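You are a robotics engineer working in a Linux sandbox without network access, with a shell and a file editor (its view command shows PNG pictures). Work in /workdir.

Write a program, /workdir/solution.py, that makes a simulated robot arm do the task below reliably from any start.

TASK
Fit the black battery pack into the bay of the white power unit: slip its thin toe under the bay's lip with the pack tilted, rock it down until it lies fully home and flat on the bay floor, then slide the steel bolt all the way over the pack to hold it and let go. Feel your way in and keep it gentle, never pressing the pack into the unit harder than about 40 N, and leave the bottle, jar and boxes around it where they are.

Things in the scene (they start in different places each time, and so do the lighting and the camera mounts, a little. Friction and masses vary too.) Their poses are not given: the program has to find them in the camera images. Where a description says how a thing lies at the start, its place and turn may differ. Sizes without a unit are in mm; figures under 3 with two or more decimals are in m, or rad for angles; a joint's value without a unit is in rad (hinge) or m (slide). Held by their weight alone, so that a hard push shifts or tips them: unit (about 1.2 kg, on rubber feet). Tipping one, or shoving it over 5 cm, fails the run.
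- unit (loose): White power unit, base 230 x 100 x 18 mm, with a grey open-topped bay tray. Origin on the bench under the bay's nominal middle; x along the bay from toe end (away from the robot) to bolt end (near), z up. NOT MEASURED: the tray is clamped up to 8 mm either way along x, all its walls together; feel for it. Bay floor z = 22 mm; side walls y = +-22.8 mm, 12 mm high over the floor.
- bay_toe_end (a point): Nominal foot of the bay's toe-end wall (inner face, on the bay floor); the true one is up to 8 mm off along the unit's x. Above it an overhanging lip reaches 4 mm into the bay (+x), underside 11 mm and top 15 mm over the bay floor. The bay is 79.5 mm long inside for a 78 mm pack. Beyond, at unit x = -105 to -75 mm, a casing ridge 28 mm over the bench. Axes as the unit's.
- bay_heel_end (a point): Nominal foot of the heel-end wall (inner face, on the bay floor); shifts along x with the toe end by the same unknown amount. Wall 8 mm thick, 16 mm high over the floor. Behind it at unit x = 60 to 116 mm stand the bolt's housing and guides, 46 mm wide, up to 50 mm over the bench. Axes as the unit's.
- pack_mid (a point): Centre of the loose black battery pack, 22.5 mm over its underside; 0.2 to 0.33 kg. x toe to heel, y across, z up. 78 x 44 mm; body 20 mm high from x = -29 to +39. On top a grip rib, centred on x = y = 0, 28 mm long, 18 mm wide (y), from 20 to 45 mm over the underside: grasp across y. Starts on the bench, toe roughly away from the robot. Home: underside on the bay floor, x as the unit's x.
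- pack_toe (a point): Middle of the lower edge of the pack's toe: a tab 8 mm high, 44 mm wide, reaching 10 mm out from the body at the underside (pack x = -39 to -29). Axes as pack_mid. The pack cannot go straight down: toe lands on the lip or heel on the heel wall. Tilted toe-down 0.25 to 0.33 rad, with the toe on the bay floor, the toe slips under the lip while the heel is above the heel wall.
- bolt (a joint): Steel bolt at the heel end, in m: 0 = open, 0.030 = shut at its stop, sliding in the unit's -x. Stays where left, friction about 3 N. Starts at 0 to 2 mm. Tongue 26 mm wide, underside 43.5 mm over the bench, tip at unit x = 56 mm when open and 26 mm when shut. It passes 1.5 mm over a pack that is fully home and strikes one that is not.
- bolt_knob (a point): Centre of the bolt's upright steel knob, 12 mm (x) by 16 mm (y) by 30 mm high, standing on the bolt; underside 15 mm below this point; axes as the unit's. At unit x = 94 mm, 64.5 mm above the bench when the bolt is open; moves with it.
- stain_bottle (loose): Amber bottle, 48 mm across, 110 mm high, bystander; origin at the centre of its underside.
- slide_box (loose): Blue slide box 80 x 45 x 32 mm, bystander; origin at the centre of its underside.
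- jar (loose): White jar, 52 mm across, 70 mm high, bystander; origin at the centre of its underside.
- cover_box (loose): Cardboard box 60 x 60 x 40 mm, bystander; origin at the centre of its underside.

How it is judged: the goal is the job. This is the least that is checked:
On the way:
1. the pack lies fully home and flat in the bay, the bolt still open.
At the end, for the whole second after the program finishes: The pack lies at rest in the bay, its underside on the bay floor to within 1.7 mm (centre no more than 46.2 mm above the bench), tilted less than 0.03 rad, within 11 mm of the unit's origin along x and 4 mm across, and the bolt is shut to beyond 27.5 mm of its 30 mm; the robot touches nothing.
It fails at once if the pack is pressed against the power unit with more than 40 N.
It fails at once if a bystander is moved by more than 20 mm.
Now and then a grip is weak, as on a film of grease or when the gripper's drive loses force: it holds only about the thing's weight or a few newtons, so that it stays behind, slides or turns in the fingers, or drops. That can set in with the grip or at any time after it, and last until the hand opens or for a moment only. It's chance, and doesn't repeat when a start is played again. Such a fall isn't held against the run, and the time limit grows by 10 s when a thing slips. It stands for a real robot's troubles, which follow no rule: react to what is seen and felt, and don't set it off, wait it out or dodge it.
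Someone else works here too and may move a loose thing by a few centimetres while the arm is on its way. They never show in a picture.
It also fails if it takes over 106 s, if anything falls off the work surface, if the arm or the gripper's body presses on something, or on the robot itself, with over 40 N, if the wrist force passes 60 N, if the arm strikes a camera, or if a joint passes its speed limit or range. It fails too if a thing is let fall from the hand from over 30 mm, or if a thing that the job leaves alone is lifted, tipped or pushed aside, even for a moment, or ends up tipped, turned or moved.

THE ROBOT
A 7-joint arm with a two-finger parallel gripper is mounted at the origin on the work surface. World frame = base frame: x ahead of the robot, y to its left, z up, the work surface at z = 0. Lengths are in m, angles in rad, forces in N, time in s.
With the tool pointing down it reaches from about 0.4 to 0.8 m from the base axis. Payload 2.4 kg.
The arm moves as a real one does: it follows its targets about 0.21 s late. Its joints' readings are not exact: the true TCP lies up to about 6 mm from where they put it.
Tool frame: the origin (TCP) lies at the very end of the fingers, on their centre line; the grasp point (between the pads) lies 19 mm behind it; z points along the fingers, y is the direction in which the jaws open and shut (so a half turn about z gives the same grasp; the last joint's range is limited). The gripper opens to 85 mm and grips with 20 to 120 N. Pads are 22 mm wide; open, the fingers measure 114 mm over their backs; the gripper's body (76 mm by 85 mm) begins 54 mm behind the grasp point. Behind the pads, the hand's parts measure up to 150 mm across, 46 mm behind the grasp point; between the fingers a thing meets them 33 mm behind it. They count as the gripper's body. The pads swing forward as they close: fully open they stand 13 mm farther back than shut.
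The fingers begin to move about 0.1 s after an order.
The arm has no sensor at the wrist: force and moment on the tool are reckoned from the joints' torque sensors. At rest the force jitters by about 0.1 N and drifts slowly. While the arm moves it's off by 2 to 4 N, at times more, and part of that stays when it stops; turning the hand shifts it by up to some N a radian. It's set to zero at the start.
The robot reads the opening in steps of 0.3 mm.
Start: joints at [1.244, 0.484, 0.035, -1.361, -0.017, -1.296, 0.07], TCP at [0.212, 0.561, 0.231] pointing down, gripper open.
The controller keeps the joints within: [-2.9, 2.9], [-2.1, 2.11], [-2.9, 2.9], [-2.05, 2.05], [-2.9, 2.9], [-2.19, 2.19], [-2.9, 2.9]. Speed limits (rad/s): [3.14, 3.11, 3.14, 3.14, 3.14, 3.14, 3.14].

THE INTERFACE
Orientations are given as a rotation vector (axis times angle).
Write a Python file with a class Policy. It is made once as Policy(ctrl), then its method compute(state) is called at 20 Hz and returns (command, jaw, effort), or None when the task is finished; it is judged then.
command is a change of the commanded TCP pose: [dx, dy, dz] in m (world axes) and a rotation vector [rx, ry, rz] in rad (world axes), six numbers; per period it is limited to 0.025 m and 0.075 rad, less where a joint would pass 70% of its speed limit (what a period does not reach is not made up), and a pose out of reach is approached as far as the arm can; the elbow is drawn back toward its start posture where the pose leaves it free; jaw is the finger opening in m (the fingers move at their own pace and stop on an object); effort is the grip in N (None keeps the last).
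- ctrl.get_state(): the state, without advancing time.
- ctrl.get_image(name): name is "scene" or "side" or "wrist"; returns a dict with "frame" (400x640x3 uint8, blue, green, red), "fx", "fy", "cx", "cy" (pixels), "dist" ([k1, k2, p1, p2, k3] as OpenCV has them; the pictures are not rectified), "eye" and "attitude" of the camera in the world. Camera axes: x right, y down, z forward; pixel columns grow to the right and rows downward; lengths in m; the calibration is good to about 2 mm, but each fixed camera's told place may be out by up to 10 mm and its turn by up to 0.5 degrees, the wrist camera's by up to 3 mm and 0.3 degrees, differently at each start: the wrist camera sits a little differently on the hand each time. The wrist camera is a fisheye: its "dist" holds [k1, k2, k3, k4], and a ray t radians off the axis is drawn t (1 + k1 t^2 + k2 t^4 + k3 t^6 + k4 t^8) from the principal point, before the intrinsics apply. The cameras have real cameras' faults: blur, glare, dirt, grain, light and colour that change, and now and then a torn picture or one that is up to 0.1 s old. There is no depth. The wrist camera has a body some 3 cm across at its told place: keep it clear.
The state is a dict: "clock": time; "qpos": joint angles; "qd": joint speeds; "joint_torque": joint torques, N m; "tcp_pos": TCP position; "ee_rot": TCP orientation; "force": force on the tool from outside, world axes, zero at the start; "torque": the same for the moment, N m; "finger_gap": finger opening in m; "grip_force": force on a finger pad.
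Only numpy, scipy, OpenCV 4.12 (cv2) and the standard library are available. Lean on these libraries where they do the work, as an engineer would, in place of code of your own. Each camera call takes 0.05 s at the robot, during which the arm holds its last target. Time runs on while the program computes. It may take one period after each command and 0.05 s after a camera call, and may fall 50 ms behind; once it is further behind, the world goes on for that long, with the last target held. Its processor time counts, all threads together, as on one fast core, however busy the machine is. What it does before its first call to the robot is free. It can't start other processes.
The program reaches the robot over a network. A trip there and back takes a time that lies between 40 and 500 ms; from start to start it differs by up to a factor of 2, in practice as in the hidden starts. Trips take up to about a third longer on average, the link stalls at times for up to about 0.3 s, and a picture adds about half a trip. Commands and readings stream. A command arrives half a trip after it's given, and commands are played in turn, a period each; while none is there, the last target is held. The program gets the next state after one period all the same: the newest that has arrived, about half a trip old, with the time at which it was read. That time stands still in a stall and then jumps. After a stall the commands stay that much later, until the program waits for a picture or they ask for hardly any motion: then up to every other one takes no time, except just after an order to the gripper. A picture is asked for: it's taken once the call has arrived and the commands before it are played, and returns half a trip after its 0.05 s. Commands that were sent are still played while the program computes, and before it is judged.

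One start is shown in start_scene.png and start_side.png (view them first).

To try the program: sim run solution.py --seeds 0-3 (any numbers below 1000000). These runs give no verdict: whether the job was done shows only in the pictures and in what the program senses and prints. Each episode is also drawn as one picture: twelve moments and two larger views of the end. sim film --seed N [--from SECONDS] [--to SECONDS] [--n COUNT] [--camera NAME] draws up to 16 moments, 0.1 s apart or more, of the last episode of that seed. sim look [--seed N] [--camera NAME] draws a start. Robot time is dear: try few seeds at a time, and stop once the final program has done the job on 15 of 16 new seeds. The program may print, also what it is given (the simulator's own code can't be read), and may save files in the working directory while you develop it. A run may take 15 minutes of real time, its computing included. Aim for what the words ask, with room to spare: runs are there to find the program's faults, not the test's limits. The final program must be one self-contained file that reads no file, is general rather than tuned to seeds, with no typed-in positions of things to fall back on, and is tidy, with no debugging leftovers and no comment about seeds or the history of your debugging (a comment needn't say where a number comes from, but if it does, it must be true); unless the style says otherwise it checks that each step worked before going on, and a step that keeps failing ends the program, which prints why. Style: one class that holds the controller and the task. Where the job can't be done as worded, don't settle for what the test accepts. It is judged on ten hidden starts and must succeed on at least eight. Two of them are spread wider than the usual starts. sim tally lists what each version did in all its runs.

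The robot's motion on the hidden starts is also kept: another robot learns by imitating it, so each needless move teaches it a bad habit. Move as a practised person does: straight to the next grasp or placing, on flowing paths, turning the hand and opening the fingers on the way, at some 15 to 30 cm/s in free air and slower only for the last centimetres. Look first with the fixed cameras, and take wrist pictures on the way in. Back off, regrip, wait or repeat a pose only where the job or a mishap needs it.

```bash
cd /workdir; ls -la; sim --help; nproc; python3 -V
```

View /workdir/start_scene.png

View /workdir/start_side.png

```text
total 532
drwxr-xr-x  3 agent agent   4096 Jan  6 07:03 .
drwxr-xr-x 23 root  root    4096 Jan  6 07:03 ..
drwxr-xr-x  2 agent agent   4096 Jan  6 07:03 pics
-rw-r--r--  1 agent agent 216811 Jan  1  1970 start_scene.png
-rw-r--r--  1 agent agent 312207 Jan  1  1970 start_side.png
usage: sim [-h] {run,look,film,tally} ...

positional arguments:
  {run,look,film,tally}

options:
  -h, --help            show this help message and exit
4
Python 3.13.15
```

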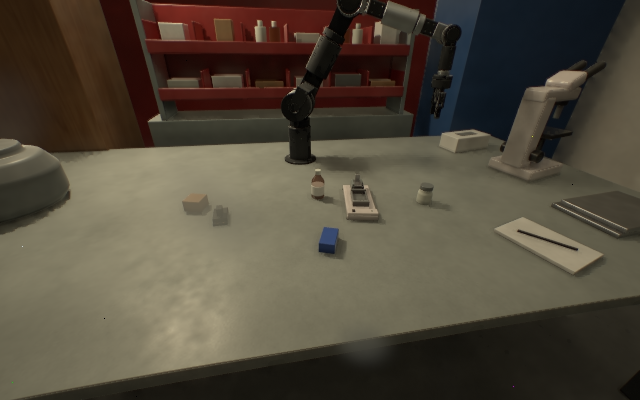

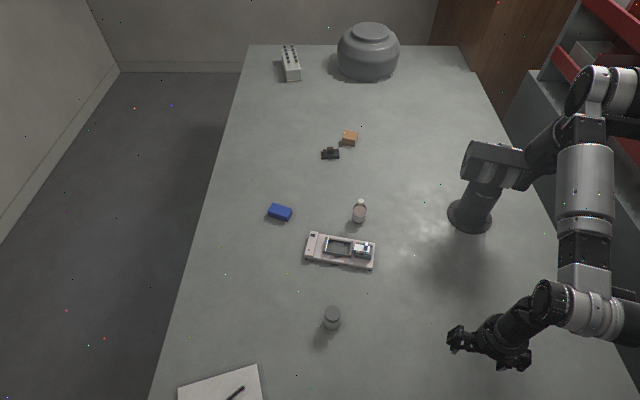

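```bash
cd /workdir; for c in run look film tally; do sim $c --help; done; ls pics; python3 -c "import cv2,scipy,numpy;print(cv2.__version__,scipy.__version__,numpy.__version__)"; python3 -c "import matplotlib"; for s in 0 1 2 3; do sim look --seed $s; done; ls -la . pics
```

```text
usage: sim run [-h] [--seeds SEEDS] [--film] program

positional arguments:
  program

options:
  -h, --help     show this help message and exit
  --seeds SEEDS
  --film
usage: sim look [-h] [--seed SEED] [--camera CAMERA]

options:
  -h, --help       show this help message and exit
  --seed SEED
  --camera CAMERA
usage: sim film [-h] [--seed SEED] [--from START] [--to STOP] [--n N]
                [--camera CAMERA]

options:
  -h, --help       show this help message and exit
  --seed SEED
  --from START
  --to STOP
  --n N
  --camera CAMERA
usage: sim tally [-h] [program]

positional arguments:
  program

options:
  -h, --help  show this help message and exit
4.12.0 1.16.1 2.3.5
picture: /workdir/pics/look_1.png
picture: /workdir/pics/look_2.png
picture: /workdir/pics/look_3.png
picture: /workdir/pics/look_4.png
.:
total 532
drwxr-xr-x  3 agent agent   4096 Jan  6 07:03 .
drwxr-xr-x 23 root  root    4096 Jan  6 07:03 ..
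drwxr-xr-x  2 agent agent   4096 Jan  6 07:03 pics
-rw-r--r--  1 agent agent 216811 Jan  1  1970 start_scene.png
-rw-r--r--  1 agent agent 312207 Jan  1  1970 start_side.png

pics:
total 1224
drwxr-xr-x 2 agent agent   4096 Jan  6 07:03 .
drwxr-xr-x 3 agent agent   4096 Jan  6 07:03 ..
-rw-r--r-- 1 agent agent 502871 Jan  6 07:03 look_1.png
-rw-r--r-- 1 agent agent 264661 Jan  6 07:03 look_2.png
-rw-r--r-- 1 agent agent 235239 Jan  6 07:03 look_3.png
-rw-r--r-- 1 agent agent 236446 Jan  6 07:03 look_4.png
Traceback (most recent call last):
  File "<string>", line 1, in <module>
    import matplotlib
ModuleNotFoundError: No module named 'matplotlib'
```

View /workdir/pics/look_1.png

View /workdir/pics/look_2.png

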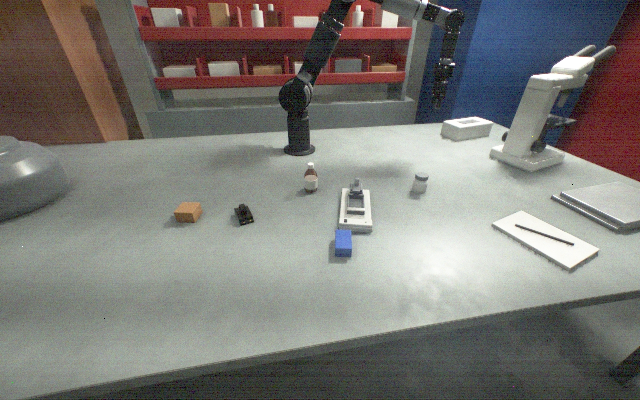

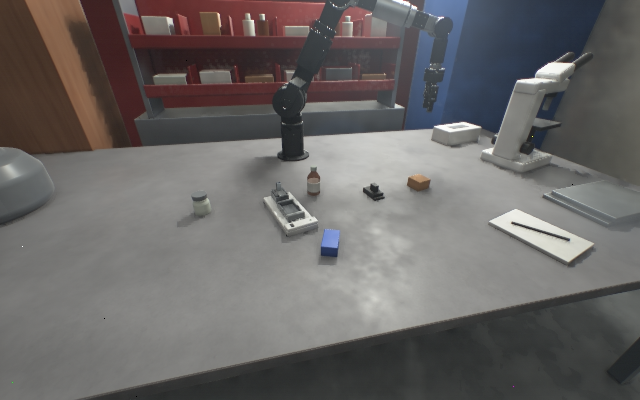

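```bash
cd /workdir; mkdir -p data; cat > probe0.py <<'E'
import numpy as np, pickle, time, os
class Policy:
    def __init__(s, ctrl):
        s.c=ctrl
        d={'state':ctrl.get_state()}
        for n in ('scene','side','wrist'):
            d[n]=ctrl.get_image(n)
            print(n,{k:v for k,v in d[n].items() if k!='frame'}, ctrl.get_state()['clock'])
        print(d['state'])
        i=len([f for f in os.listdir('data') if f.startswith('p0_')])
        pickle.dump(d,open(f'data/p0_{i}.pkl','wb'))
    def compute(s,st):
        return None
E
sim run probe0.py --seeds 0-0; ls data
for s in 0 1 2 3 4 5 6 7 8 9 10 11; do sim look --seed $s --camera side; done; sim look --seed 0 --camera wrist
```

```text
seed 0: ran (2.36 s)
  peaks (forces smoothed over 0.04 s; joint_speed as a share of its limit): {'wrist_N': 0.02, 'joint_speed': 0.0}
  printed:
    scene {'fx': 273.99999999999994, 'fy': 273.99999999999994, 'cx': 319.5, 'cy': 199.5, 'dist': array([-0.0076,  0.0103,  0.    ,  0.    ,  0.    ]), 'eye': array([ 1.29328218, -0.13732297,  0.53242715]), 'attitude': array([-1.71871195, -1.43656397,  0.78632855])} 0.2417
    side {'fx': 344.30555555555554, 'fy': 344.30555555555554, 'cx': 319.5, 'cy': 199.5, 'dist': array([-0.,  0.,  0.,  0.,  0.]), 'eye': array([0.53327184, 0.77762415, 1.01430472]), 'attitude': array([-0.11510376,  2.94502539, -1.06248557])} 0.625
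    wrist {'fx': 419.3, 'fy': 419.0, 'cx': 319.5, 'cy': 199.5, 'dist': array([-0.012,  0.   ,  0.   ,  0.   ]), 'eye': array([0.26161174, 0.62854541, 0.3722102 ]), 'attitude': array([ 2.7792904 , -0.50601502, -0.08077265])} 0.9417
    {'clock': 0.0, 'qpos': array([ 1.24369148,  0.48551761,  0.03538533, -1.36105008, -0.01701041,
           -1.29652103,  0.07011502]), 'qd': array([-0.00349141, -0.00140274, -0.00270571,  0.00046426,  0.00185416,
            0.00569426,  0.00049522]), 'joint_torque': array([-4.13295321e-02, -3.50654711e+01, -1.56619677e+00,  1.66113399e+01,
           -6.25013870e-01, -5.09764724e-03,  4.05188446e-02]), 'tcp_pos': array([0.21170745, 0.5613153 , 0.23062348]), 'ee_rot': array([ 2.58334103e+00,  1.78660008e+00, -1.60948327e-03]), 'force': array([0., 0., 0.]), 'torque': array([-0.00186037, -0.00120336, -0.00279829]), 'grip_force': 0.0, 'finger_gap': 0.085514}
1 run
p0_0.pkl
picture: /workdir/pics/look_5.png
picture: /workdir/pics/look_6.png
picture: /workdir/pics/look_7.png
picture: /workdir/pics/look_8.png
picture: /workdir/pics/look_9.png
picture: /workdir/pics/look_10.png
picture: /workdir/pics/look_11.png
picture: /workdir/pics/look_12.png
picture: /workdir/pics/look_13.png
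picture: /workdir/pics/look_14.png
picture: /workdir/pics/look_15.png
picture: /workdir/pics/look_16.png
picture: /workdir/pics/look_17.png
```

```bash
cd /workdir; python3 -c "
import cv2,numpy as np
ims=[cv2.imread(f'pics/look_{i}.png')[60:400,150:550] for i in range(5,17)]
cv2.imwrite('m.png',np.vstack([np.hstack(ims[i:i+4]) for i in (0,4,8)]))
"
```

View /workdir/m.png

View /workdir/pics/look_17.png

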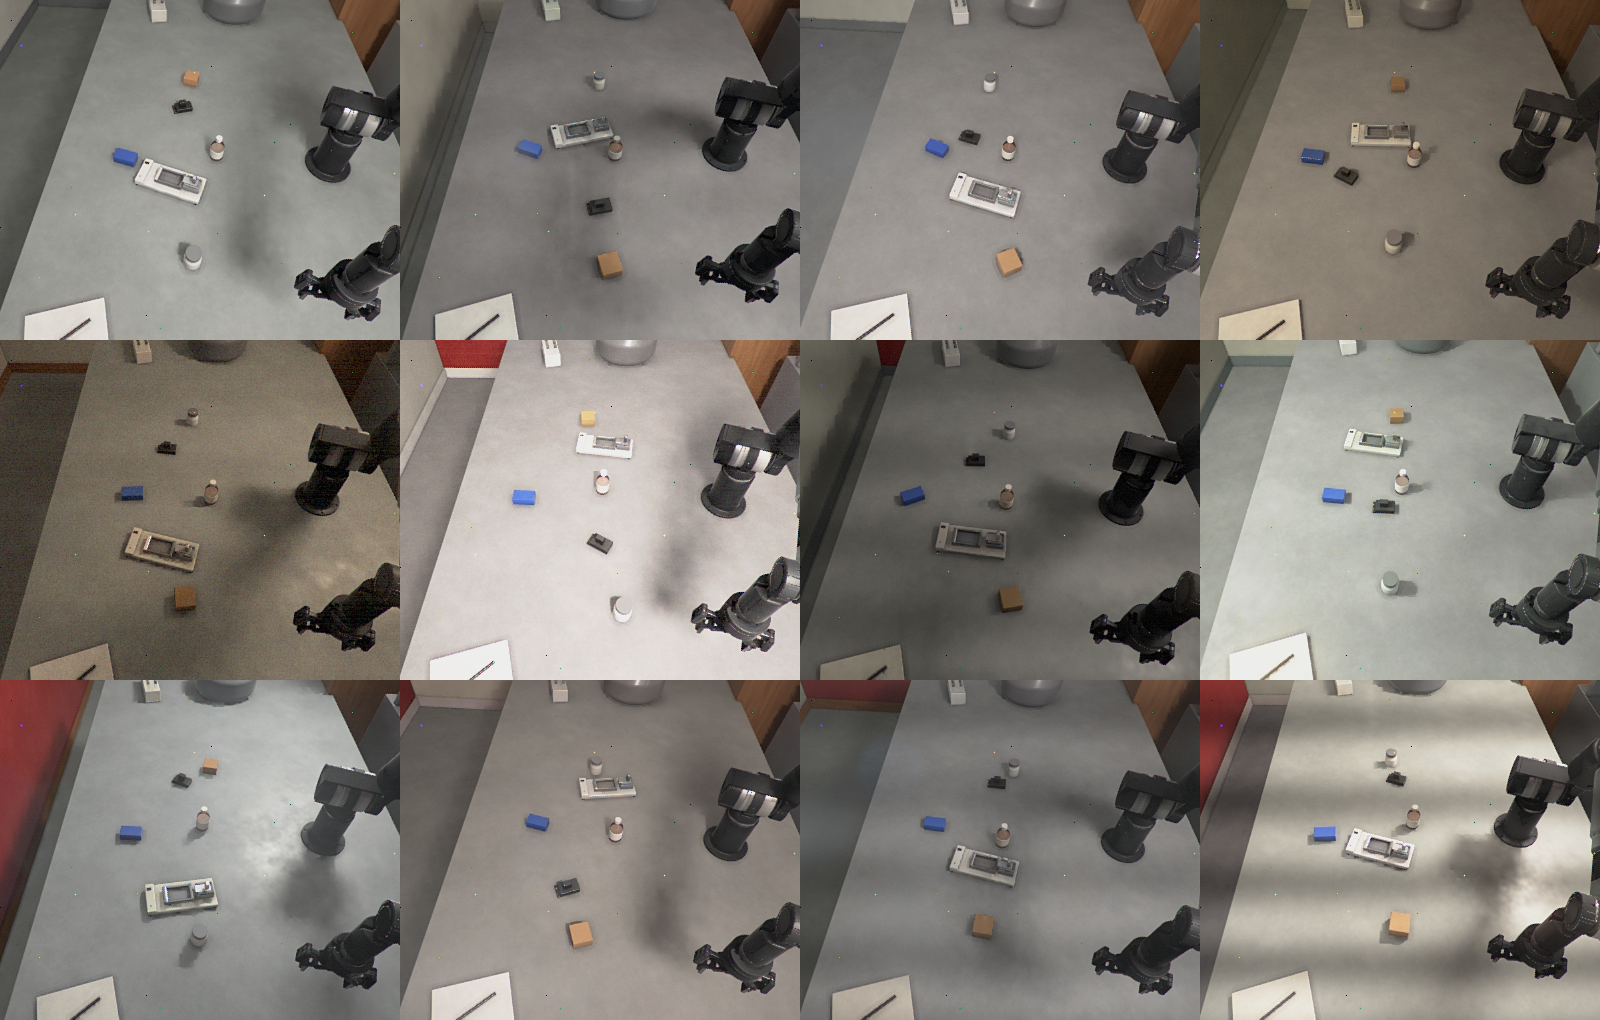

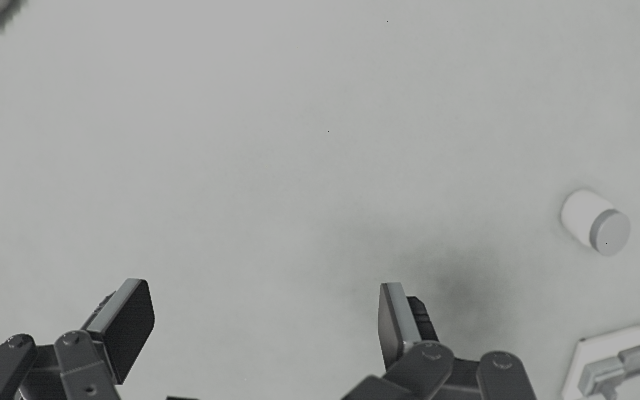

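```bash
cd /workdir; cat > t.py <<'E'
import pickle,numpy as np,cv2
from scipy.spatial.transform import Rotation as R
np.set_printoptions(precision=4,suppress=True)
d=pickle.load(open('data/p0_0.pkl','rb'))
s=d['state'];Rt=R.from_rotvec(s['ee_rot']).as_matrix();print(Rt)
w=d['wrist'];Rc=R.from_rotvec(w['attitude']).as_matrix()
print(Rt.T@(w['eye']-s['tcp_pos']));print(Rt.T@Rc)
c=d['side'];Rc=R.from_rotvec(c['attitude']).as_matrix()
for u,v,z in [(332,167,.02),(320,241,.025),(366,218,0)]:
    r=Rc@[(u-c['cx'])/c['fx'],(v-c['cy'])/c['fy'],1];print(c['eye']+r*(z-c['eye'][2])/r[2])
cv2.imwrite('m.png',cv2.resize(c['frame'][110:300,230:420],None,fx=5,fy=5,interpolation=cv2.INTER_CUBIC))
E
python3 t.py
```

View /workdir/m.png

```text
[[ 0.3529  0.9357 -0.0005]
 [ 0.9357 -0.3529 -0.0011]
 [-0.0012 -0.0001 -1.    ]]
[ 0.0803  0.023  -0.1417]
[[ 0.0006 -0.9494 -0.3139]
 [ 1.      0.0003  0.0009]
 [-0.0008 -0.3139  0.9494]]
[ 0.5376 -0.2211  0.02  ]
[0.5609 0.1411 0.025 ]
[0.4002 0.0115 0.    ]
```

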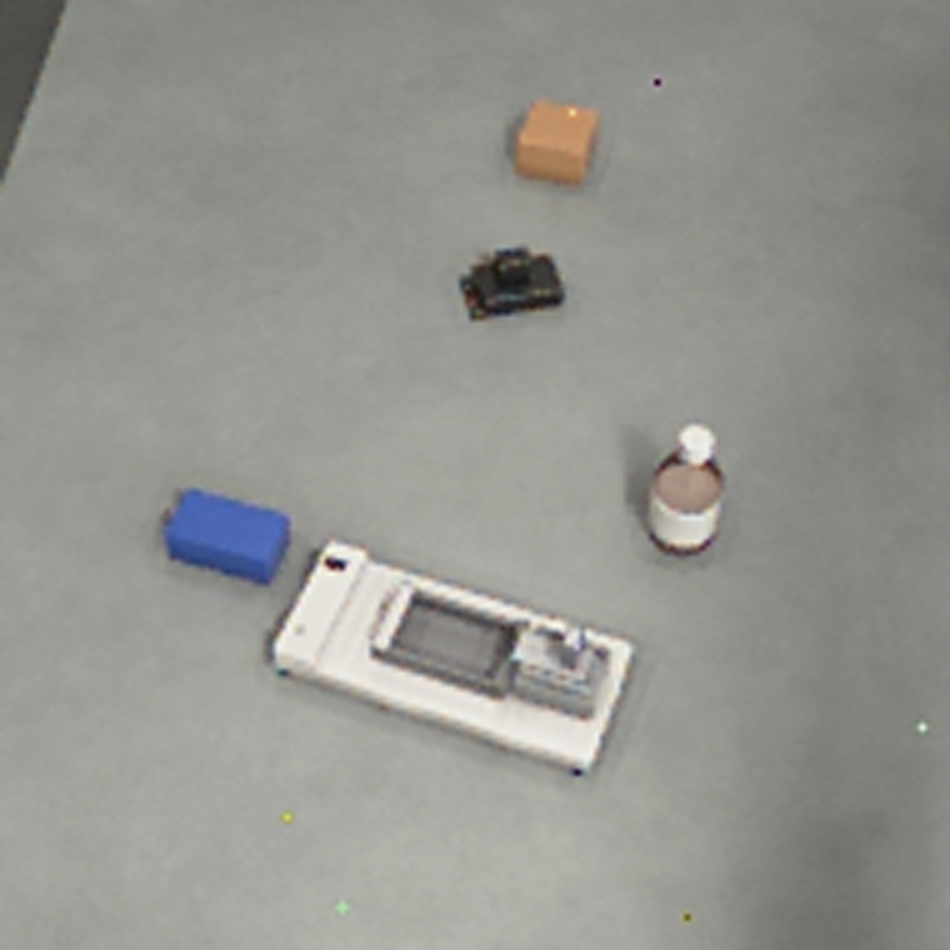

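```bash
cd /workdir; cat > probe1.py <<'E'
import numpy as np, pickle, time, os
from scipy.spatial.transform import Rotation as R
def ori(yaw,tilt=0):
    return R.from_euler('z',yaw)*R.from_euler('y',tilt)*R.from_euler('x',np.pi)
class Policy:
    def __init__(s, ctrl):
        s.c=ctrl; s.st=ctrl.get_state(); s.p=s.st['tcp_pos'].copy(); s.r=R.from_rotvec(s.st['ee_rot']); s.g=s.run(); s.log=[]; s.ims=[]; s.jaw=.085
    def move(s,p,r,T):
        p0=s.p.copy(); r0=s.r; w=(r*r0.inv()).as_rotvec(); n=int(T*20)
        for i in range(1,n+1):
            u=i/n;u=u*u*(3-2*u); q=p0+u*(np.array(p)-p0); rr=R.from_rotvec(w*u)*r0
            c=np.r_[q-s.p,(rr*s.r.inv()).as_rotvec()]; s.p=q; s.r=rr
            yield c,s.jaw,40
    def wait(s,T):
        for i in range(int(T*20)): yield np.zeros(6),s.jaw,40
    def pic(s):
        im=s.c.get_image('wrist'); im['state']=s.c.get_state(); s.ims.append(im)
    def run(s):
        for p,y,t,T in [((.56,.14,.2),.2,0,2.5),((.56,.14,.13),.2,0,.8),((.58,.145,.085),.2,0.3,1),((.56,.14,.2),.2,0,1),((.54,-.22,.17),-.2,0,2),((.54,-.22,.10),-.2,0,.8),((.54,-.22,.06),-.2,0,.8)]:
            yield from s.move(p,ori(y,t),T)
            s.pic()
            yield from s.wait(.8)
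            s.pic()
        pickle.dump((s.ims,s.log),open('data/p1.pkl','wb'))
    def compute(s,st):
        s.st=st; s.log.append((st,s.p.copy(),s.r.as_rotvec()))
        return next(s.g,None)
E
sim run probe1.py --seeds 0-0; python3 -c "
import pickle,cv2,numpy as np
ims,log=pickle.load(open('data/p1.pkl','rb'))
f=[ims[i]['frame'] for i in (1,3,5,9,11,13)]
cv2.imwrite('m.png',np.vstack([np.hstack(f[i:i+2]) for i in (0,2,4)]))
np.set_printoptions(precision=4,suppress=True,linewidth=200)
for st,p,r in log[::3]: print(round(st['clock'],2),p,st['tcp_pos']-p,st['force'].round(1),st['torque'].round(2))
"
```

View /workdir/m.png

```text
seed 0: ran (21.18 s)
  peaks (forces smoothed over 0.04 s; joint_speed as a share of its limit): {'wrist_N': 0.56, 'joint_speed': 0.16}
seed 0 drawn, picture: /workdir/pics/film_2_0.png
1 run
0.0 [0.2117 0.5613 0.2306] [0. 0. 0.] [0. 0. 0.] [-0. -0. -0.]
0.03 [0.2153 0.5569 0.2303] [-0.0036  0.0044  0.0003] [ 0.1  0.  -0. ] [-0.01 -0.01 -0.  ]
0.2 [0.2255 0.5446 0.2294] [-0.0138  0.0168  0.0012] [-0.1 -0.1 -0.1] [-0.01  0.01  0.  ]
0.33 [0.2415 0.5253 0.228 ] [-0.0295  0.0359  0.0028] [-0.7 -0.3  0.1] [-0.1   0.1   0.03]
0.47 [0.2623 0.5002 0.2262] [-0.0458  0.0555  0.0043] [-0.4  0.5 -1.7] [ 0.03 -0.   -0.  ]
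0.66 [0.2869 0.4703 0.224 ] [-0.0567  0.0689  0.0056] [-0.4  0.9  0.2] [ 0.1   0.04 -0.02]
0.82 [0.3146 0.4368 0.2216] [-0.0661  0.0808  0.0066] [-0.   1.   0.4] [ 0.18 -0.06 -0.05]
0.93 [0.3444 0.4008 0.219 ] [-0.0791  0.0969  0.0079] [ 0.4 -0.1 -1. ] [-0.05 -0.11 -0.02]
1.07 [0.3754 0.3633 0.2162] [-0.0883  0.1084  0.0087] [ 1.2 -0.2 -0.2] [-0.13 -0.24 -0.03]
1.26 [0.4067 0.3254 0.2135] [-0.0842  0.1038  0.0084] [ 2.3 -0.4  0.4] [-0.07 -0.42 -0.08]
1.39 [0.4374 0.2883 0.2108] [-0.0884  0.109   0.0088] [ 2.7  0.1 -1.5] [-0.09 -0.52 -0.12]
1.55 [0.4666 0.253  0.2082] [-0.0852  0.1051  0.0087] [ 3.3 -0.8 -0.9] [-0.21 -0.59 -0.13]
1.68 [0.4934 0.2206 0.2059] [-0.0863  0.1062  0.0097] [ 3.3 -1.7 -0.1] [-0.28 -0.57 -0.12]
1.82 [0.5168 0.1922 0.2038] [-0.0805  0.0969  0.0081] [ 4.9 -2.4 -0.1] [-0.41 -0.83 -0.2 ]
2.0 [0.5361 0.1689 0.2021] [-0.0661  0.0798  0.0069] [ 4.2 -2.7 -1.4] [-0.51 -0.72 -0.17]
2.17 [0.5502 0.1518 0.2009] [-0.0524  0.0629  0.0057] [ 5.4 -3.4 -0.6] [-0.58 -0.95 -0.24]
2.27 [0.5584 0.142  0.2001] [-0.0457  0.0543  0.0051] [ 4.2 -3.7 -0. ] [-0.66 -0.67 -0.19]
2.84 [0.56 0.14 0.2 ] [-0.0019  0.002   0.0008] [ 5.8 -5.5 -0.5] [-0.94 -0.96 -0.29]
3.02 [0.56 0.14 0.2 ] [-0.0006  0.0009  0.0008] [ 6.3 -4.9 -0.5] [-0.85 -1.08 -0.33]
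3.12 [0.56 0.14 0.2 ] [-0.0003  0.0007  0.0008] [ 6.9 -4.8 -0.9] [-0.87 -1.17 -0.35]
3.3 [0.56 0.14 0.2 ] [0.0002 0.0005 0.0003] [ 6.5 -4.9 -0.5] [-0.86 -1.1  -0.33]
3.47 [0.56 0.14 0.2 ] [0.0004 0.0004 0.0004] [ 5.7 -4.7 -0.1] [-0.8  -0.97 -0.29]
3.62 [0.56 0.14 0.2 ] [0.     0.0001 0.0006] [ 5.5 -4.8 -0.6] [-0.85 -0.95 -0.28]
4.12 [0.56   0.14   0.1935] [0.0001 0.     0.0071] [ 5.6 -4.7 -0.5] [-0.83 -0.95 -0.29]
4.29 [0.56   0.14   0.1779] [ 0.0001 -0.      0.0227] [ 5.7 -4.6 -0.6] [-0.82 -0.97 -0.3 ]
4.42 [0.56   0.14   0.1585] [0.0003 0.0001 0.0404] [ 5.5 -4.6 -0.9] [-0.84 -0.95 -0.28]
4.58 [0.56   0.14   0.1409] [0.0006 0.0002 0.0493] [ 6.  -5.2  0.3] [-0.89 -1.01 -0.3 ]
4.69 [0.56   0.14   0.1308] [0.0003 0.0001 0.0479] [ 6.  -4.9  0.3] [-0.79 -1.06 -0.31]
5.22 [0.56 0.14 0.13] [ 0.     -0.      0.0026] [ 5.5 -5.7  0.6] [-0.94 -0.93 -0.28]
5.38 [0.56 0.14 0.13] [0.0003 0.     0.0015] [ 5.7 -5.   0.1] [-0.86 -0.97 -0.29]
5.53 [0.56 0.14 0.13] [0.0002 0.     0.001 ] [ 5.9 -5.6 -0.2] [-0.96 -1.   -0.3 ]
5.67 [0.56 0.14 0.13] [0.     0.0001 0.0004] [ 5.9 -5.5 -0.1] [-0.96 -0.99 -0.3 ]
5.83 [0.56 0.14 0.13] [-0.0001 -0.     -0.0004] [ 5.9 -5.  -0.6] [-0.88 -1.   -0.3 ]
6.35 [0.5601 0.14   0.1297] [-0.0001  0.      0.0009] [ 6.2 -4.7 -0.8] [-0.85 -1.06 -0.31]
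6.49 [0.5621 0.1405 0.1253] [-0.002  -0.0005  0.0053] [ 6.2 -4.8 -0.8] [-0.85 -1.06 -0.32]
6.62 [0.5656 0.1414 0.1173] [-0.0055 -0.0014  0.0133] [ 6.2 -4.7 -0.8] [-0.85 -1.04 -0.31]
6.82 [0.57   0.1425 0.1075] [-0.0098 -0.0024  0.022 ] [ 5.  -4.9 -0.9] [-0.87 -0.88 -0.26]
6.96 [0.5744 0.1436 0.0977] [-0.0114 -0.0026  0.027 ] [ 5.  -5.6 -0.4] [-0.97 -0.9  -0.21]
7.11 [0.5779 0.1445 0.0897] [-0.0115 -0.0027  0.0269] [ 5.2 -4.5 -0.6] [-0.82 -0.98 -0.18]
7.26 [0.5799 0.145  0.0853] [-0.009  -0.0021  0.0217] [ 5.9 -4.9 -2.1] [-0.92 -1.17 -0.14]
7.78 [0.58  0.145 0.085] [-0.0003 -0.0002  0.0009] [ 6.2 -4.1 -3.5] [-0.78 -1.36 -0.04]
7.91 [0.58  0.145 0.085] [-0.     -0.      0.0013] [ 6.3 -4.5 -2.9] [-0.82 -1.38 -0.02]
8.07 [0.58  0.145 0.085] [0.0001 0.0001 0.0012] [ 6.3 -4.5 -3. ] [-0.84 -1.38 -0.03]
8.24 [0.58  0.145 0.085] [0.0002 0.0002 0.0009] [ 5.9 -4.8 -2.7] [-0.88 -1.31  0.  ]
8.4 [0.58  0.145 0.085] [0.0005 0.0002 0.0007] [ 5.5 -4.9 -2.4] [-0.87 -1.22  0.02]
8.94 [0.5799 0.145  0.0858] [ 0.0001  0.     -0.0003] [ 5.3 -5.  -2.6] [-0.9  -1.19  0.03]
9.09 [0.5779 0.1445 0.097 ] [ 0.0021  0.0005 -0.0113] [ 5.1 -5.3 -2.6] [-0.95 -1.16  0.06]
9.24 [0.5744 0.1436 0.1174] [ 0.0054  0.0013 -0.0315] [ 5.  -5.3 -2.6] [-0.94 -1.14  0.05]
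9.39 [0.57   0.1425 0.1425] [ 0.0093  0.0024 -0.0533] [ 5.5 -4.8 -3.8] [-0.89 -1.27  0.01]
9.48 [0.5656 0.1414 0.1676] [ 0.0127  0.0029 -0.0722] [ 6.9 -5.5 -4. ] [-1.02 -1.48 -0.03]
9.64 [0.5621 0.1405 0.188 ] [ 0.0134  0.0026 -0.0734] [ 6.1 -6.5 -2.3] [-1.11 -1.18 -0.01]
9.83 [0.5601 0.14   0.1992] [ 0.0103  0.002  -0.054 ] [ 6.5 -4.6 -1.6] [-0.84 -1.25 -0.19]
10.34 [0.56 0.14 0.2 ] [ 0.0007 -0.0001 -0.001 ] [ 5.9 -5.5 -0.2] [-0.94 -1.03 -0.3 ]
10.51 [0.56 0.14 0.2 ] [ 0.0002 -0.     -0.0006] [ 6.  -4.7 -0.4] [-0.82 -1.03 -0.3 ]
10.66 [0.56 0.14 0.2 ] [ 0.0001 -0.     -0.0001] [ 6.5 -5.2 -0.2] [-0.89 -1.09 -0.33]
10.81 [0.56 0.14 0.2 ] [ 0.0001 -0.0001  0.0003] [ 6.  -4.9  0.2] [-0.83 -1.03 -0.3 ]
10.92 [0.56 0.14 0.2 ] [ 0.     -0.0001  0.0005] [ 6.1 -4.7  0.1] [-0.8  -1.04 -0.3 ]
11.5 [0.56   0.1393 0.1999] [0.     0.0008 0.0007] [ 5.1 -5.1 -1.2] [-0.92 -0.88 -0.27]
11.62 [0.5594 0.1299 0.1992] [0.0006 0.0101 0.0015] [ 5.2 -4.9 -1. ] [-0.9  -0.89 -0.27]
11.8 [0.5584 0.1108 0.1976] [0.0018 0.029  0.003 ] [ 5.8 -4.7 -1. ] [-0.87 -0.98 -0.29]
11.93 [0.5569 0.0838 0.1953] [0.003  0.0531 0.0049] [ 7.1 -4.1 -0.6] [-0.76 -1.18 -0.35]
12.1 [0.555  0.0506 0.1926] [0.0041 0.0722 0.0065] [ 6.  -4.8 -0.2] [-0.85 -1.03 -0.3 ]
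12.25 [0.553  0.0133 0.1894] [0.0053 0.0899 0.0082] [ 5.3 -3.7 -0.1] [-0.71 -0.9  -0.28]
12.4 [ 0.5507 -0.0265  0.1861] [0.0062 0.1032 0.0093] [ 5.6 -4.9 -1.6] [-0.96 -0.98 -0.32]
12.56 [ 0.5485 -0.0669  0.1828] [0.0067 0.1084 0.0098] [ 5.8 -4.8 -0.8] [-0.93 -0.97 -0.32]
12.7 [ 0.5463 -0.1061  0.1795] [0.007  0.1123 0.0103] [ 6.7 -6.  -0.4] [-0.99 -1.15 -0.38]
12.82 [ 0.5443 -0.1422  0.1765] [0.0075 0.1179 0.0118] [ 6.3 -6.6 -0. ] [-1.12 -1.11 -0.39]
13.01 [ 0.5426 -0.1735  0.1739] [0.005  0.0985 0.0094] [ 7.2 -7.1 -0.1] [-1.14 -1.24 -0.43]
13.16 [ 0.5412 -0.1981  0.1718] [0.0041 0.085  0.0082] [ 6.8 -6.8 -0.2] [-1.14 -1.13 -0.41]
13.29 [ 0.5403 -0.2142  0.1705] [0.0032 0.0699 0.0069] [ 6.6 -8.2 -0.5] [-1.4  -1.11 -0.43]
13.46 [ 0.54 -0.22  0.17] [0.0018 0.0421 0.0046] [ 5.9 -8.  -0.3] [-1.38 -1.   -0.41]
13.93 [ 0.54 -0.22  0.17] [0.0001 0.002  0.0008] [ 6.  -7.9  0.1] [-1.34 -1.01 -0.43]
14.12 [ 0.54 -0.22  0.17] [0.0002 0.0009 0.0008] [ 5.9 -7.5  0. ] [-1.27 -0.99 -0.41]
14.22 [ 0.54 -0.22  0.17] [0.0003 0.0006 0.0007] [ 5.7 -7.4  0.1] [-1.27 -0.97 -0.41]
14.4 [ 0.54 -0.22  0.17] [0.0006 0.0002 0.0004] [ 6.  -8.1  0. ] [-1.38 -1.02 -0.43]
14.57 [ 0.54 -0.22  0.17] [0.0005 0.     0.0004] [ 5.8 -8.5 -0.1] [-1.44 -0.98 -0.44]
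15.08 [ 0.54  -0.22   0.167] [0.     0.0001 0.0037] [ 6.2 -8.4 -0.6] [-1.47 -1.06 -0.45]
15.23 [ 0.54   -0.22    0.1538] [0.     0.     0.0169] [ 6.2 -8.7 -0.5] [-1.49 -1.04 -0.44]
15.39 [ 0.54  -0.22   0.135] [ 0.0002 -0.      0.0353] [ 6.  -8.8 -0.6] [-1.52 -1.02 -0.45]
15.53 [ 0.54   -0.22    0.1162] [ 0.0007 -0.0001  0.0499] [ 6.3 -9.1 -0.3] [-1.59 -1.06 -0.48]
15.68 [ 0.54  -0.22   0.103] [ 0.0004 -0.0001  0.0495] [ 7.5 -7.7  0.1] [-1.31 -1.23 -0.48]
16.21 [ 0.54 -0.22  0.1 ] [-0.0001  0.0001  0.0034] [ 6.6 -8.7 -0.6] [-1.48 -1.12 -0.47]
16.33 [ 0.54 -0.22  0.1 ] [ 0.0002 -0.      0.0019] [ 5.7 -8.4  0.5] [-1.4  -1.   -0.43]
16.52 [ 0.54 -0.22  0.1 ] [ 0.0003 -0.      0.0012] [ 6.3 -8.4 -0. ] [-1.45 -1.09 -0.45]
16.67 [ 0.54 -0.22  0.1 ] [0.0002 0.     0.0008] [ 6.3 -8.  -0.2] [-1.38 -1.07 -0.44]
16.82 [ 0.54 -0.22  0.1 ] [0.0001 0.     0.0005] [ 6.3 -8.1 -0.7] [-1.43 -1.06 -0.45]
16.98 [ 0.54 -0.22  0.1 ] [-0.0001  0.0001  0.    ] [ 6.5 -8.7 -0.5] [-1.52 -1.09 -0.47]
17.55 [ 0.54   -0.22    0.0963] [0.0001 0.     0.0043] [ 6.5 -9.4 -0.7] [-1.65 -1.08 -0.48]
17.69 [ 0.54   -0.22    0.0873] [0.0001 0.     0.0132] [ 6.3 -9.3 -0.9] [-1.63 -1.05 -0.47]
17.85 [ 0.54   -0.22    0.0763] [ 0.0005 -0.0001  0.0235] [ 6.2 -8.1 -0.5] [-1.43 -1.03 -0.44]
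17.99 [ 0.54   -0.22    0.0663] [ 0.0006 -0.0001  0.0282] [ 6.9 -8.2  0.8] [-1.4  -1.2  -0.48]
18.16 [ 0.54   -0.22    0.0604] [0.0002 0.     0.023 ] [ 6.8 -8.  -1. ] [-1.39 -1.15 -0.46]
18.66 [ 0.54 -0.22  0.06] [0.0001 0.     0.0016] [ 6.6 -8.2 -0.3] [-1.4  -1.12 -0.46]
18.82 [ 0.54 -0.22  0.06] [ 0.0002 -0.      0.0011] [ 6.3 -8.2 -0.4] [-1.41 -1.07 -0.44]
18.97 [ 0.54 -0.22  0.06] [0.0002 0.     0.0009] [ 6.7 -8.6 -0.4] [-1.5  -1.16 -0.49]
19.12 [ 0.54 -0.22  0.06] [0.0001 0.     0.0007] [ 6.9 -8.7 -0.3] [-1.48 -1.17 -0.48]
19.25 [ 0.54 -0.22  0.06] [0.     0.     0.0005] [ 6.9 -8.3 -0.3] [-1.44 -1.18 -0.48]
```

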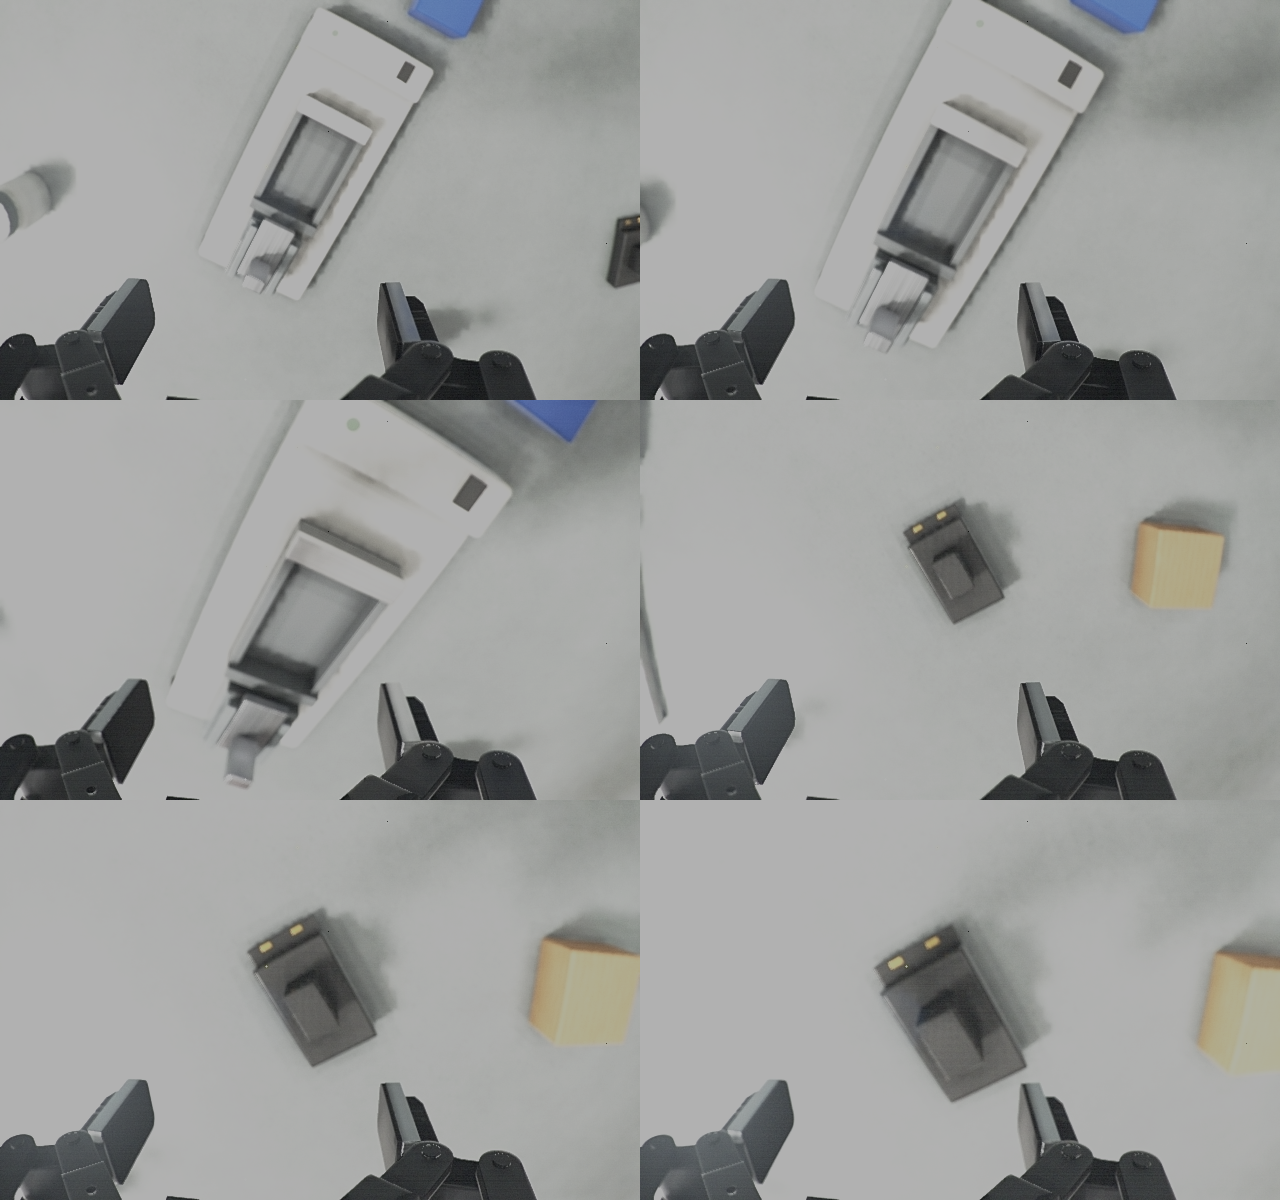

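```bash
cd /workdir; python3 -c "
import pickle,cv2,numpy as np
from scipy.spatial.transform import Rotation as R
np.set_printoptions(precision=4,suppress=True,linewidth=200)
ims,log=pickle.load(open('data/p1.pkl','rb'))
for w in ims:
    s=w['state'];Rt=R.from_rotvec(s['ee_rot']).as_matrix()
    print(s['clock'],Rt.T@(w['eye']-s['tcp_pos']),w['eye'],s['qpos'])
def z(f,k): 
    f=cv2.resize(f,None,fx=k,fy=k,interpolation=cv2.INTER_CUBIC); return np.clip((f-30.)*1.6,0,255).astype('uint8')
cv2.imwrite('m.png',np.hstack([z(ims[3]['frame'][0:400,160:480],3),z(ims[5]['frame'][0:400,160:480],3)]))
cv2.imwrite('m2.png',z(ims[13]['frame'][100:400,200:480],4))
"
```

View /workdir/m.png

View /workdir/m2.png

```text
2.7917 [ 0.0761  0.0154 -0.1427] [0.6346 0.1432 0.3437] [ 0.4655  0.5126 -0.2288 -1.4306  0.1202 -1.2104  0.0174]
3.975 [ 0.0803  0.023  -0.1417] [0.6432 0.1335 0.3424] [ 0.4206  0.5021 -0.1699 -1.4366  0.087  -1.2093  0.0411]
5.1333 [ 0.0804  0.023  -0.15  ] [0.6432 0.1334 0.2847] [ 0.3905  0.5555 -0.1241 -1.5243  0.0744 -1.0669  0.0495]
6.3083 [ 0.0803  0.023  -0.1416] [0.6432 0.1335 0.2722] [ 0.3692  0.5522 -0.0929 -1.5362  0.0558 -1.0547  0.0632]
7.6917 [ 0.0737  0.0229 -0.1475] [0.6943 0.1448 0.2067] [ 0.2743  0.8131  0.0264 -1.2161  0.0082 -1.3985  0.0933]
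8.8917 [ 0.0805  0.023  -0.1412] [0.7008 0.1461 0.1966] [ 0.2597  0.8192  0.0523 -1.2065 -0.0086 -1.4148  0.1044]
10.2667 [ 0.086   0.023  -0.1297] [0.6512 0.1348 0.3263] [ 0.3091  0.4769 -0.0081 -1.4635  0.0044 -1.2111  0.1005]
11.45 [ 0.0803  0.0226 -0.1416] [0.6431 0.1339 0.3423] [ 0.3098  0.4646 -0.0072 -1.4736  0.0035 -1.2023  0.1027]
13.8 [ 0.079   0.0149 -0.1428] [ 0.6141 -0.2459  0.314 ] [-0.2331  0.5264 -0.1289 -1.4711  0.0714 -1.1471 -0.1759]
14.9583 [ 0.0803  0.023  -0.1416] [ 0.6141 -0.2584  0.3123] [-0.2634  0.5226 -0.094  -1.4732  0.0516 -1.1475 -0.1655]
16.1667 [ 0.0804  0.023  -0.1498] [ 0.6141 -0.2584  0.2545] [-0.2814  0.5885 -0.0673 -1.5464  0.0442 -1.0086 -0.1603]
17.3667 [ 0.0803  0.023  -0.1412] [ 0.6141 -0.2584  0.2417] [-0.2935  0.5895 -0.0496 -1.5545  0.0329 -0.9977 -0.152 ]
18.5667 [ 0.0803  0.023  -0.1458] [ 0.614  -0.2584  0.2082] [-0.3034  0.6361 -0.0353 -1.585   0.0264 -0.9206 -0.1472]
19.7917 [ 0.0803  0.023  -0.1417] [ 0.614  -0.2584  0.2017] [-0.3095  0.6377 -0.0265 -1.5885  0.0199 -0.9158 -0.1423]
```

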